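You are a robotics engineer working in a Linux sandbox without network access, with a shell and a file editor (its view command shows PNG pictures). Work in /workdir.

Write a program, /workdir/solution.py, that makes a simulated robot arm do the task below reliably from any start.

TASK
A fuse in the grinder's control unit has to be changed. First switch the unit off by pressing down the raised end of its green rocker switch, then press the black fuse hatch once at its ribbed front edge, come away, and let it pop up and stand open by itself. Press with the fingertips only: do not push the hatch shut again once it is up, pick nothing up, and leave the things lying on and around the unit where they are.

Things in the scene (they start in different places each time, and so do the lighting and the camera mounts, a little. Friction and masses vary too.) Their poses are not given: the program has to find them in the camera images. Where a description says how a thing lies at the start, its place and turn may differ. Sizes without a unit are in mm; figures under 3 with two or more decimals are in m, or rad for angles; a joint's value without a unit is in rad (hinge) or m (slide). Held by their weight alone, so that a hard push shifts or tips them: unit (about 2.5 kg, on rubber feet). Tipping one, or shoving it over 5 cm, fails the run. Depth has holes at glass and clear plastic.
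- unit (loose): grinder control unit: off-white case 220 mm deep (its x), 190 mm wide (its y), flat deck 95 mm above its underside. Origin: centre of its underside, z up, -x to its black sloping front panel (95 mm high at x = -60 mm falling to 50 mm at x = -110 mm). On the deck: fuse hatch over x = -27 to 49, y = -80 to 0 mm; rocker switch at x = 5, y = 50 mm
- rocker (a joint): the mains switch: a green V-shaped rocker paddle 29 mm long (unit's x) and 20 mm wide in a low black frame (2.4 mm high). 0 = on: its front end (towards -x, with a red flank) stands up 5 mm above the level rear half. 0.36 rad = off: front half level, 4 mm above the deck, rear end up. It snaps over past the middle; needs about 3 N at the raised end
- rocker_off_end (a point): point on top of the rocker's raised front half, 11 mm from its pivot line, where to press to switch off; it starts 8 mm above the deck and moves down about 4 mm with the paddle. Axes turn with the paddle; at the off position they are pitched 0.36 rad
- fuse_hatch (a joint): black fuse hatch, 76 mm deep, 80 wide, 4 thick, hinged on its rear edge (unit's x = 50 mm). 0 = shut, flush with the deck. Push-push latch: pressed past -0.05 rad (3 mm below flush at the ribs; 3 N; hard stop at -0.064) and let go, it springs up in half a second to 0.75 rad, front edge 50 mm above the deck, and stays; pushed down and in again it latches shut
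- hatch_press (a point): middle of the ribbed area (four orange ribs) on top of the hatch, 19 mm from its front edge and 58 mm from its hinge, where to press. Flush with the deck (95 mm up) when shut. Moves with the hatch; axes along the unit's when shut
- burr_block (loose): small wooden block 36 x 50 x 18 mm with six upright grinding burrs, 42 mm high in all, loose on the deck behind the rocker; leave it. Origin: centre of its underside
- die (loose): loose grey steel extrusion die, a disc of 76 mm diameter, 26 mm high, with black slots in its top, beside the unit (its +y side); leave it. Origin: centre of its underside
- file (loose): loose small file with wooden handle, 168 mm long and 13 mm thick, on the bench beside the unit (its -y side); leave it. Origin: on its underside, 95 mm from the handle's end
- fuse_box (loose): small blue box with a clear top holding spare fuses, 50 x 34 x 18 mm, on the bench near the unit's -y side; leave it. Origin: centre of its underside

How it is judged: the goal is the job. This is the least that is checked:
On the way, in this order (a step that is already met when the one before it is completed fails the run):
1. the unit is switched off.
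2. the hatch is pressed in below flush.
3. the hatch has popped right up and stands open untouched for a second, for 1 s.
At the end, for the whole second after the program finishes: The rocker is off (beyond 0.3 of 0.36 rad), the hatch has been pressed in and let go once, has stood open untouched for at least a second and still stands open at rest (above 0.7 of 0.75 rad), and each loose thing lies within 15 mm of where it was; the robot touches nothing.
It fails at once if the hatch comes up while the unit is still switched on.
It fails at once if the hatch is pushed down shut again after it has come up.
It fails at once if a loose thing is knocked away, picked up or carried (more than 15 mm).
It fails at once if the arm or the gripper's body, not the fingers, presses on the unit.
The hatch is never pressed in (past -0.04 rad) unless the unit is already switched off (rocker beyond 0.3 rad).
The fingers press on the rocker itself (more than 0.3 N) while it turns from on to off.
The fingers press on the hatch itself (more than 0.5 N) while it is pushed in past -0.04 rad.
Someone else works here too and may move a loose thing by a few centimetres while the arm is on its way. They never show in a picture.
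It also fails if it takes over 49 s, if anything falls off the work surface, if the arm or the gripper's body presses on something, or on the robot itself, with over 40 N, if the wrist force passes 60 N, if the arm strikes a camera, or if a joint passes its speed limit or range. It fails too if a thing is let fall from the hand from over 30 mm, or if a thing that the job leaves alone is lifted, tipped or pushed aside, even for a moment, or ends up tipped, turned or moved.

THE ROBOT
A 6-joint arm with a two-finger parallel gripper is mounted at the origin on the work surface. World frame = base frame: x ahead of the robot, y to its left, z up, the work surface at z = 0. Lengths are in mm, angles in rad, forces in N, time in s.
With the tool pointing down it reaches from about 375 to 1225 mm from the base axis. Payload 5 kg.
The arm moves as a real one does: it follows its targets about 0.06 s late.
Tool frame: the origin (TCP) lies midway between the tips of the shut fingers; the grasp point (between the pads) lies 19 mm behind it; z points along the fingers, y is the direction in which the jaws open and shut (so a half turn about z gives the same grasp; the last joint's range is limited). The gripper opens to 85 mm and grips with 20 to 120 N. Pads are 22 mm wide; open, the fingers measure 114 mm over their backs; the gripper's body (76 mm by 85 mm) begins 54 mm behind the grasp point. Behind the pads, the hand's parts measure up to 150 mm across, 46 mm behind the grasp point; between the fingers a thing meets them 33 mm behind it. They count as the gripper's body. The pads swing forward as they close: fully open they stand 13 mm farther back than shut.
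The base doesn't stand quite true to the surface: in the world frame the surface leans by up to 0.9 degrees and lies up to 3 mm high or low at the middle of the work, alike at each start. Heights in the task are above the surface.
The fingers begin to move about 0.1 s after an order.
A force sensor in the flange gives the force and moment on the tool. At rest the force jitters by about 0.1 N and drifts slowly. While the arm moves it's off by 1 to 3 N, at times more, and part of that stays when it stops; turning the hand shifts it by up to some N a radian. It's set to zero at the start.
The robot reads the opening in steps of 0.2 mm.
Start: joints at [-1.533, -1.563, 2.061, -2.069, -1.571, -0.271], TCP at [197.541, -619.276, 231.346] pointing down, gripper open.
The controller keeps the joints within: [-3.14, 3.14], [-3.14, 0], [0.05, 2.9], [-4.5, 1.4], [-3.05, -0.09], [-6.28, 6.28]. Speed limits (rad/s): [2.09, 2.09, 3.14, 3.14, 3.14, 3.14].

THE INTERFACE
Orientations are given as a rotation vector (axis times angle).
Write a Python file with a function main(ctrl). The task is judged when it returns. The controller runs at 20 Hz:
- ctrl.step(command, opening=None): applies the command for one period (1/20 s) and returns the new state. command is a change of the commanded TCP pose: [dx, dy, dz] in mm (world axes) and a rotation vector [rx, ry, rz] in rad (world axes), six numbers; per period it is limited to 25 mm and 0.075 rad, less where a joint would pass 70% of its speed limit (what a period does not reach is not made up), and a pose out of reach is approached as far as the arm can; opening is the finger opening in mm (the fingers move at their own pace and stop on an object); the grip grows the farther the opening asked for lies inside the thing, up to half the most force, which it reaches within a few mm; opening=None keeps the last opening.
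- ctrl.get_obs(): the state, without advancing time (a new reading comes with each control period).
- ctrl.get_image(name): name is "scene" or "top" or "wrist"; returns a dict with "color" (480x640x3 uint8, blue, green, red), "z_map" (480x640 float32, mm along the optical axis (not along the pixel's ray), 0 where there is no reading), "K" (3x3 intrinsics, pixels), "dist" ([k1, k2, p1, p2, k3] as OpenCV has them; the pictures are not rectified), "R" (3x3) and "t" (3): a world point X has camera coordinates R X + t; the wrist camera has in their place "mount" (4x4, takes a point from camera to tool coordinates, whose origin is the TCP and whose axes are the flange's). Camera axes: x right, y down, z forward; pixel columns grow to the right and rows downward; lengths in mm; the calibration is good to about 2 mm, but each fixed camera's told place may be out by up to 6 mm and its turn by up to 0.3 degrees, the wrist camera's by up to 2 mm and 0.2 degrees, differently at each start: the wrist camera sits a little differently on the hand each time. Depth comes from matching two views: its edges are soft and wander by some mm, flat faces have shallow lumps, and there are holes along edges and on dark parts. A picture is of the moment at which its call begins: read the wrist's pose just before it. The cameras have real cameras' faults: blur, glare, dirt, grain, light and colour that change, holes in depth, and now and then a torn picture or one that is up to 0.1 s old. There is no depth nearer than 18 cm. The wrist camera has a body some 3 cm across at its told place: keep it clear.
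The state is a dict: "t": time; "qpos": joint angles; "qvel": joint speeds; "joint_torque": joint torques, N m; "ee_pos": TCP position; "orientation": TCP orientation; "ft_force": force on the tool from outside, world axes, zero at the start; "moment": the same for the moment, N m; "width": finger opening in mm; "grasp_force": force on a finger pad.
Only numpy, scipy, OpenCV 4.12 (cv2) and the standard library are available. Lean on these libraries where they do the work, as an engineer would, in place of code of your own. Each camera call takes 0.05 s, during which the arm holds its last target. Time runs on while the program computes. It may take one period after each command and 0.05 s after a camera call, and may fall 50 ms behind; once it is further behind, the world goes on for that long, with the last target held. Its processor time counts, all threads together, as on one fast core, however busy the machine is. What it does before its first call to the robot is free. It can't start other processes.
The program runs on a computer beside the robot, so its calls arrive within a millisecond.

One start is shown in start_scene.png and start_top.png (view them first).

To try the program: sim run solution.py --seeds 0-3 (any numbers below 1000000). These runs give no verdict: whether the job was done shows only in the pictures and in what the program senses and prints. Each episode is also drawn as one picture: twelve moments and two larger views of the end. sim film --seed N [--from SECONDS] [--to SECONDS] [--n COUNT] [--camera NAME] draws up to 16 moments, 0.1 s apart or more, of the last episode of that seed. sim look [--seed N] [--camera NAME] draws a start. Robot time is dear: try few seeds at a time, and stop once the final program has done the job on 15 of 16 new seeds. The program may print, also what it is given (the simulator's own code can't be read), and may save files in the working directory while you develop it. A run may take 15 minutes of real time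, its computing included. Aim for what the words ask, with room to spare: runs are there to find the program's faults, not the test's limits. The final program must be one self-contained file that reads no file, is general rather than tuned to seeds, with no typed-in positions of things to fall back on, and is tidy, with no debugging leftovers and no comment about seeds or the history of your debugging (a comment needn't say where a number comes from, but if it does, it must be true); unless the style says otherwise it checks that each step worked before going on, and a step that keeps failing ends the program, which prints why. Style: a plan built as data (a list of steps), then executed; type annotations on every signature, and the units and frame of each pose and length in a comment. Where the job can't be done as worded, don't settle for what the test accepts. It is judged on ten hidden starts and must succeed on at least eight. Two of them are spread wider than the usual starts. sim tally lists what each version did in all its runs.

View /workdir/start_scene.png

View /workdir/start_top.png

```bash
cd /workdir; ls -la; sim --help; sim run --help; sim look --help; sim film --help; python3 -c "import numpy, scipy, cv2; print(numpy.__version__, scipy.__version__, cv2.__version__)"; nproc
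```

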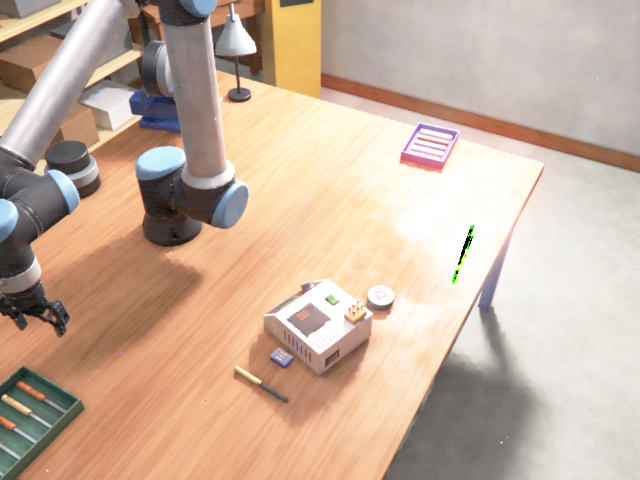

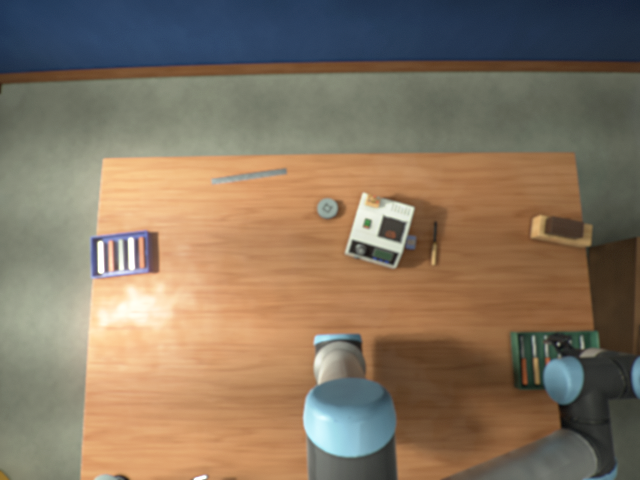

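```text
total 772
drwxr-xr-x  3 agent agent   4096 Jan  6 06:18 .
drwxr-xr-x 23 root  root    4096 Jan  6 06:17 ..
drwxr-xr-x  2 agent agent   4096 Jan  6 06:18 pics
-rw-r--r--  1 agent agent 442092 Jan  1  1970 start_scene.png
-rw-r--r--  1 agent agent 334034 Jan  1  1970 start_top.png
usage: sim [-h] {run,look,film,tally} ...

positional arguments:
  {run,look,film,tally}

options:
  -h, --help            show this help message and exit
usage: sim run [-h] [--seeds SEEDS] [--film] program

positional arguments:
  program

options:
  -h, --help     show this help message and exit
  --seeds SEEDS
  --film
usage: sim look [-h] [--seed SEED] [--camera CAMERA]

options:
  -h, --help       show this help message and exit
  --seed SEED
  --camera CAMERA
usage: sim film [-h] [--seed SEED] [--from START] [--to STOP] [--n N]
                [--camera CAMERA]

options:
  -h, --help       show this help message and exit
  --seed SEED
  --from START
  --to STOP
  --n N
  --camera CAMERA
2.3.5 1.16.1 4.12.0
4
```

```bash
cd /workdir; mkdir -p data; cat > probe0.py <<'E'
import numpy as np, pickle, time, os
def main(ctrl):
    o=ctrl.get_obs(); print(o)
    d={n:ctrl.get_image(n) for n in ("scene","top","wrist")}
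    d['obs']=o
    for n in ("scene","top","wrist"):
        print(n,{k:v for k,v in d[n].items() if k not in("color","z_map")})
    i=len(os.listdir('/workdir/data'))
    pickle.dump(d,open(f'/workdir/data/p0_{i}_{os.getpid()}.pkl','wb'))
E
sim run probe0.py --seeds 0-3; ls data pics
```

```text
seed 0: ran (1.45 s)
  peaks (forces smoothed over 0.04 s; joint_speed as a share of its limit): {'wrist_N': 0.03, 'joint_speed': 0.0}
  printed:
    {'t': 0.0, 'qpos': array([-1.53301113, -1.56330598,  2.06122116, -2.06879586, -1.5707995 ,
           -0.27102881]), 'qvel': array([ 0.00054835, -0.0004789 , -0.00141288, -0.00017308, -0.00212176,
            0.00020149]), 'joint_torque': array([-4.32359576e-01, -4.20524996e+01, -4.14989792e+01, -4.12090180e+00,
           -1.51654741e-02,  3.12739828e-03]), 'ee_pos': array([ 197.53356668, -619.26522382,  231.3362459 ]), 'orientation': array([ 2.53660252e+00, -1.85332777e+00,  7.82484038e-05]), 'ft_force': array([0., 0., 0.]), 'moment': array([-7.95415457e-05, -1.11917496e-03,  6.77000572e-04]), 'grasp_force': 0.0, 'width': 85.32000000000001}
    scene {'K': array([[604.8,   0. , 310.6],
           [  0. , 604.8, 247.8],
           [  0. ,   0. ,   1. ]]), 'dist': array([0.0177, 0.    , 0.    , 0.    , 0.    ]), 'R': array([[ 0.87225562,  0.48896405,  0.00918123],
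           [ 0.34266818, -0.5976707 , -0.72482291],
           [-0.34892499,  0.63537697, -0.68887405]]), 't': array([-461.68849699,  -78.99077598, 1963.61864085])}
    top {'K': array([[332.28571429,   0.        , 325.78571429],
           [  0.        , 332.28571429, 260.64285714],
           [  0.        ,   0.        ,   1.        ]]), 'dist': array([-0.0284,  0.    ,  0.    ,  0.    ,  0.    ]), 'R': array([[-7.33378388e-03, -9.99972815e-01, -7.64343984e-04],
           [-9.90188710e-01,  7.36868855e-03, -1.39542181e-01],
           [ 1.39544019e-01, -2.66527410e-04, -9.90215833e-01]]), 't': array([  37.9439092 ,  519.79112422, 1156.93521805])}
    wrist {'K': array([[494.19,   0.  , 316.42],
           [  0.  , 494.19, 217.2 ],
           [  0.  ,   0.  ,   1.  ]]), 'dist': array([0., 0., 0., 0., 0.]), 'mount': array([[ 5.34224783e-05, -9.46660904e-01, -3.22231485e-01,
             8.34684049e+01],
           [ 9.99999842e-01, -1.29833360e-04,  5.47217279e-04,
             7.19377572e+00],
           [-5.59865601e-04, -3.22231463e-01,  9.46660747e-01,
            -1.42189399e+02],
           [ 0.00000000e+00,  0.00000000e+00,  0.00000000e+00,
             1.00000000e+00]])}
seed 1: ran (1.45 s)
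  peaks (forces smoothed over 0.04 s; joint_speed as a share of its limit): {'wrist_N': 0.03, 'joint_speed': 0.0}
  printed:
    {'t': 0.0, 'qpos': array([-1.53299766, -1.56329365,  2.06120238, -2.06880926, -1.5707957 ,
           -0.2709932 ]), 'qvel': array([-0.00029995,  0.0001191 , -0.00123195,  0.00028641,  0.0002388 ,
            0.00127185]), 'joint_torque': array([-4.30700135e-01, -4.20625342e+01, -4.14951918e+01, -4.11976537e+00,
           -6.70933306e-03,  7.19257440e-03]), 'ee_pos': array([ 197.54357496, -619.27758194,  231.34179948]), 'orientation': array([ 2.53657133e+00, -1.85334807e+00,  1.02257937e-04]), 'ft_force': array([0., 0., 0.]), 'moment': array([0.01297187, 0.00864742, 0.00488794]), 'grasp_force': 0.0, 'width': 85.32000000000001}
    scene {'K': array([[604.8,   0. , 310.6],
           [  0. , 604.8, 247.8],
           [  0. ,   0. ,   1. ]]), 'dist': array([0.0177, 0.    , 0.    , 0.    , 0.    ]), 'R': array([[ 0.87393423,  0.48578545,  0.0158571 ],
           [ 0.33653608, -0.58124898, -0.7408732 ],
           [-0.3506885 ,  0.65281093, -0.67145771]]), 't': array([-467.39670473,  -75.62869599, 1950.8078536 ])}
    top {'K': array([[332.28571429,   0.        , 325.78571429],
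           [  0.        , 332.28571429, 260.64285714],
           [  0.        ,   0.        ,   1.        ]]), 'dist': array([-0.0284,  0.    ,  0.    ,  0.    ,  0.    ]), 'R': array([[-0.01995897, -0.99978064, -0.00634887],
           [-0.98870729,  0.02068045, -0.14842575],
           [ 0.14852449,  0.00331474, -0.98890317]]), 't': array([  59.49912578,  515.03733019, 1175.33538425])}
    wrist {'K': array([[494.19,   0.  , 316.42],
           [  0.  , 494.19, 217.2 ],
           [  0.  ,   0.  ,   1.  ]]), 'dist': array([0., 0., 0., 0., 0.]), 'mount': array([[ 5.34224783e-05, -9.46660904e-01, -3.22231485e-01,
             8.34684335e+01],
           [ 9.99999842e-01, -1.29833360e-04,  5.47217279e-04,
             7.19302541e+00],
           [-5.59865601e-04, -3.22231463e-01,  9.46660747e-01,
            -1.42188784e+02],
           [ 0.00000000e+00,  0.00000000e+00,  0.00000000e+00,
             1.00000000e+00]])}
seed 2: ran (1.45 s)
  peaks (forces smoothed over 0.04 s; joint_speed as a share of its limit): {'wrist_N': 0.03, 'joint_speed': 0.0}
  printed:
    {'t': 0.0, 'qpos': array([-1.53297954, -1.56329319,  2.06121104, -2.06879712, -1.57081035,
           -0.2709824 ]), 'qvel': array([-0.00045292, -0.0006468 ,  0.00059567,  0.00078006, -0.0003556 ,
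           -0.00070052]), 'joint_torque': array([-4.32332086e-01, -4.20692796e+01, -4.14992783e+01, -4.12105435e+00,
           -1.44711115e-02, -5.44579962e-03]), 'ee_pos': array([ 197.55023632, -619.26579892,  231.33467014]), 'orientation': array([ 2.53658425e+00, -1.85334327e+00,  6.34990367e-05]), 'ft_force': array([0., 0., 0.]), 'moment': array([-0.00019913,  0.00188453,  0.00142111]), 'grasp_force': 0.0, 'width': 85.32000000000001}
    scene {'K': array([[604.8,   0. , 310.6],
           [  0. , 604.8, 247.8],
           [  0. ,   0. ,   1. ]]), 'dist': array([0.0177, 0.    , 0.    , 0.    , 0.    ]), 'R': array([[ 0.87582905,  0.48252685, -0.00955564],
           [ 0.3269495 , -0.60777368, -0.72368168],
           [-0.35500351,  0.63069723, -0.69006776]]), 't': array([-468.34130136,  -86.50574477, 1960.23861823])}
    top {'K': array([[332.28571429,   0.        , 325.78571429],
           [  0.        , 332.28571429, 260.64285714],
           [  0.        ,   0.        ,   1.        ]]), 'dist': array([-0.0284,  0.    ,  0.    ,  0.    ,  0.    ]), 'R': array([[ 0.01428045, -0.99960226,  0.02431849],
           [-0.98947337, -0.01763018, -0.14363717],
           [ 0.14400878, -0.02201129, -0.98933158]]), 't': array([  26.63112342,  523.4282142 , 1182.64626455])}
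    wrist {'K': array([[494.19,   0.  , 316.42],
           [  0.  , 494.19, 217.2 ],
           [  0.  ,   0.  ,   1.  ]]), 'dist': array([0., 0., 0., 0., 0.]), 'mount': array([[ 5.34224783e-05, -9.46660904e-01, -3.22231485e-01,
             8.34688455e+01],
           [ 9.99999842e-01, -1.29833360e-04,  5.47217279e-04,
             7.19096421e+00],
           [-5.59865601e-04, -3.22231463e-01,  9.46660747e-01,
            -1.42187476e+02],
           [ 0.00000000e+00,  0.00000000e+00,  0.00000000e+00,
             1.00000000e+00]])}
seed 3: ran (1.45 s)
  peaks (forces smoothed over 0.04 s; joint_speed as a share of its limit): {'wrist_N': 0.03, 'joint_speed': 0.0}
  printed:
    {'t': 0.0, 'qpos': array([-1.5329926 , -1.56329561,  2.06119759, -2.06879865, -1.57077758,
           -0.2710003 ]), 'qvel': array([-6.54944958e-04,  5.15765964e-04, -5.01647018e-05,  1.02425455e-03,
           -1.34123895e-03, -4.12445892e-04]), 'joint_torque': array([-4.38736852e-01, -4.20806126e+01, -4.15010023e+01, -4.11246916e+00,
           -1.08600473e-02, -1.03094065e-03]), 'ee_pos': array([ 197.55194235, -619.27590074,  231.34473047]), 'orientation': array([ 2.53659412e+00, -1.85334107e+00,  1.20822656e-04]), 'ft_force': array([0., 0., 0.]), 'moment': array([-0.01021204,  0.00159949,  0.00778489]), 'grasp_force': 0.0, 'width': 85.32000000000001}
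    scene {'K': array([[604.8,   0. , 310.6],
           [  0. , 604.8, 247.8],
           [  0. ,   0. ,   1. ]]), 'dist': array([0.0177, 0.    , 0.    , 0.    , 0.    ]), 'R': array([[ 0.87032995,  0.49244535,  0.00483167],
           [ 0.34282325, -0.59879144, -0.7238239 ],
           [-0.35355055,  0.63162203, -0.68996784]]), 't': array([-461.77338356, -102.87129361, 1969.76890119])}
    top {'K': array([[332.28571429,   0.        , 325.78571429],
           [  0.        , 332.28571429, 260.64285714],
           [  0.        ,   0.        ,   1.        ]]), 'dist': array([-0.0284,  0.    ,  0.    ,  0.    ,  0.    ]), 'R': array([[ 0.02338276, -0.99967543, -0.01011322],
           [-0.99322347, -0.02207751, -0.11410398],
           [ 0.11384367,  0.01271275, -0.99341734]]), 't': array([  49.23773823,  500.92359694, 1195.75809122])}
    wrist {'K': array([[494.19,   0.  , 316.42],
           [  0.  , 494.19, 217.2 ],
           [  0.  ,   0.  ,   1.  ]]), 'dist': array([0., 0., 0., 0., 0.]), 'mount': array([[ 5.34224783e-05, -9.46660904e-01, -3.22231485e-01,
             8.34687906e+01],
           [ 9.99999842e-01, -1.29833360e-04,  5.47217279e-04,
             7.19289302e+00],
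           [-5.59865601e-04, -3.22231463e-01,  9.46660747e-01,
            -1.42189069e+02],
           [ 0.00000000e+00,  0.00000000e+00,  0.00000000e+00,
             1.00000000e+00]])}
4 run
data:
p0_0_879.pkl
p0_1_880.pkl
p0_2_882.pkl
p0_3_876.pkl

pics:
```

```bash
cd /workdir; cat > lib0.py <<'E'
import numpy as np, cv2, pickle, glob
def cloud(im,R=None,t=None):
    if R is None: R,t=im['R'],im['t']
    v,u=np.mgrid[:480,:640]
    n=cv2.undistortPoints(np.stack([u,v],-1).reshape(-1,1,2).astype(np.float32),im['K'],im['dist']).reshape(480,640,2)
    z=im['z_map']
    P=np.dstack([n*z[...,None],z])
    return (P-t)@R, z>0
E
cat > v0.py <<'E'
from lib0 import *
rows=[]
for f in sorted(glob.glob('data/p0*')):
    d=pickle.load(open(f,'rb'));r=[]
    for n in('top','scene'):
        im=d[n];W,ok=cloud(im)
        print(n,-im['R'].T@im['t'])
        h=cv2.applyColorMap(np.clip((W[...,2]+20)/160*255,0,255).astype(np.uint8),cv2.COLORMAP_TURBO);h[~ok]=0
        r+=[im['color'],h]
    rows.append(np.hstack(r))
cv2.imwrite('v.png',cv2.resize(np.vstack(rows),None,fx=.75,fy=.75,interpolation=cv2.INTER_AREA))
E
python3 v0.py
```

View /workdir/v.png

```text
top [ 360.24826843   45.07952549 1245.54214663]
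scene [ 1133.57476574 -1078.34971735  1286.84762987]
top [ 347.22652741   61.88023425 1244.56541591]
scene [ 1134.36151552 -1062.90572564  1285.61955077]
top [ 335.84261765   44.93893303 1239.11544716]
scene [ 1118.05164244 -1090.41327989  1261.26526345]
top [ 353.52618501   34.42105375 1218.17735958]
scene [ 1114.93363391 -1069.09946094  1299.67046293]
```

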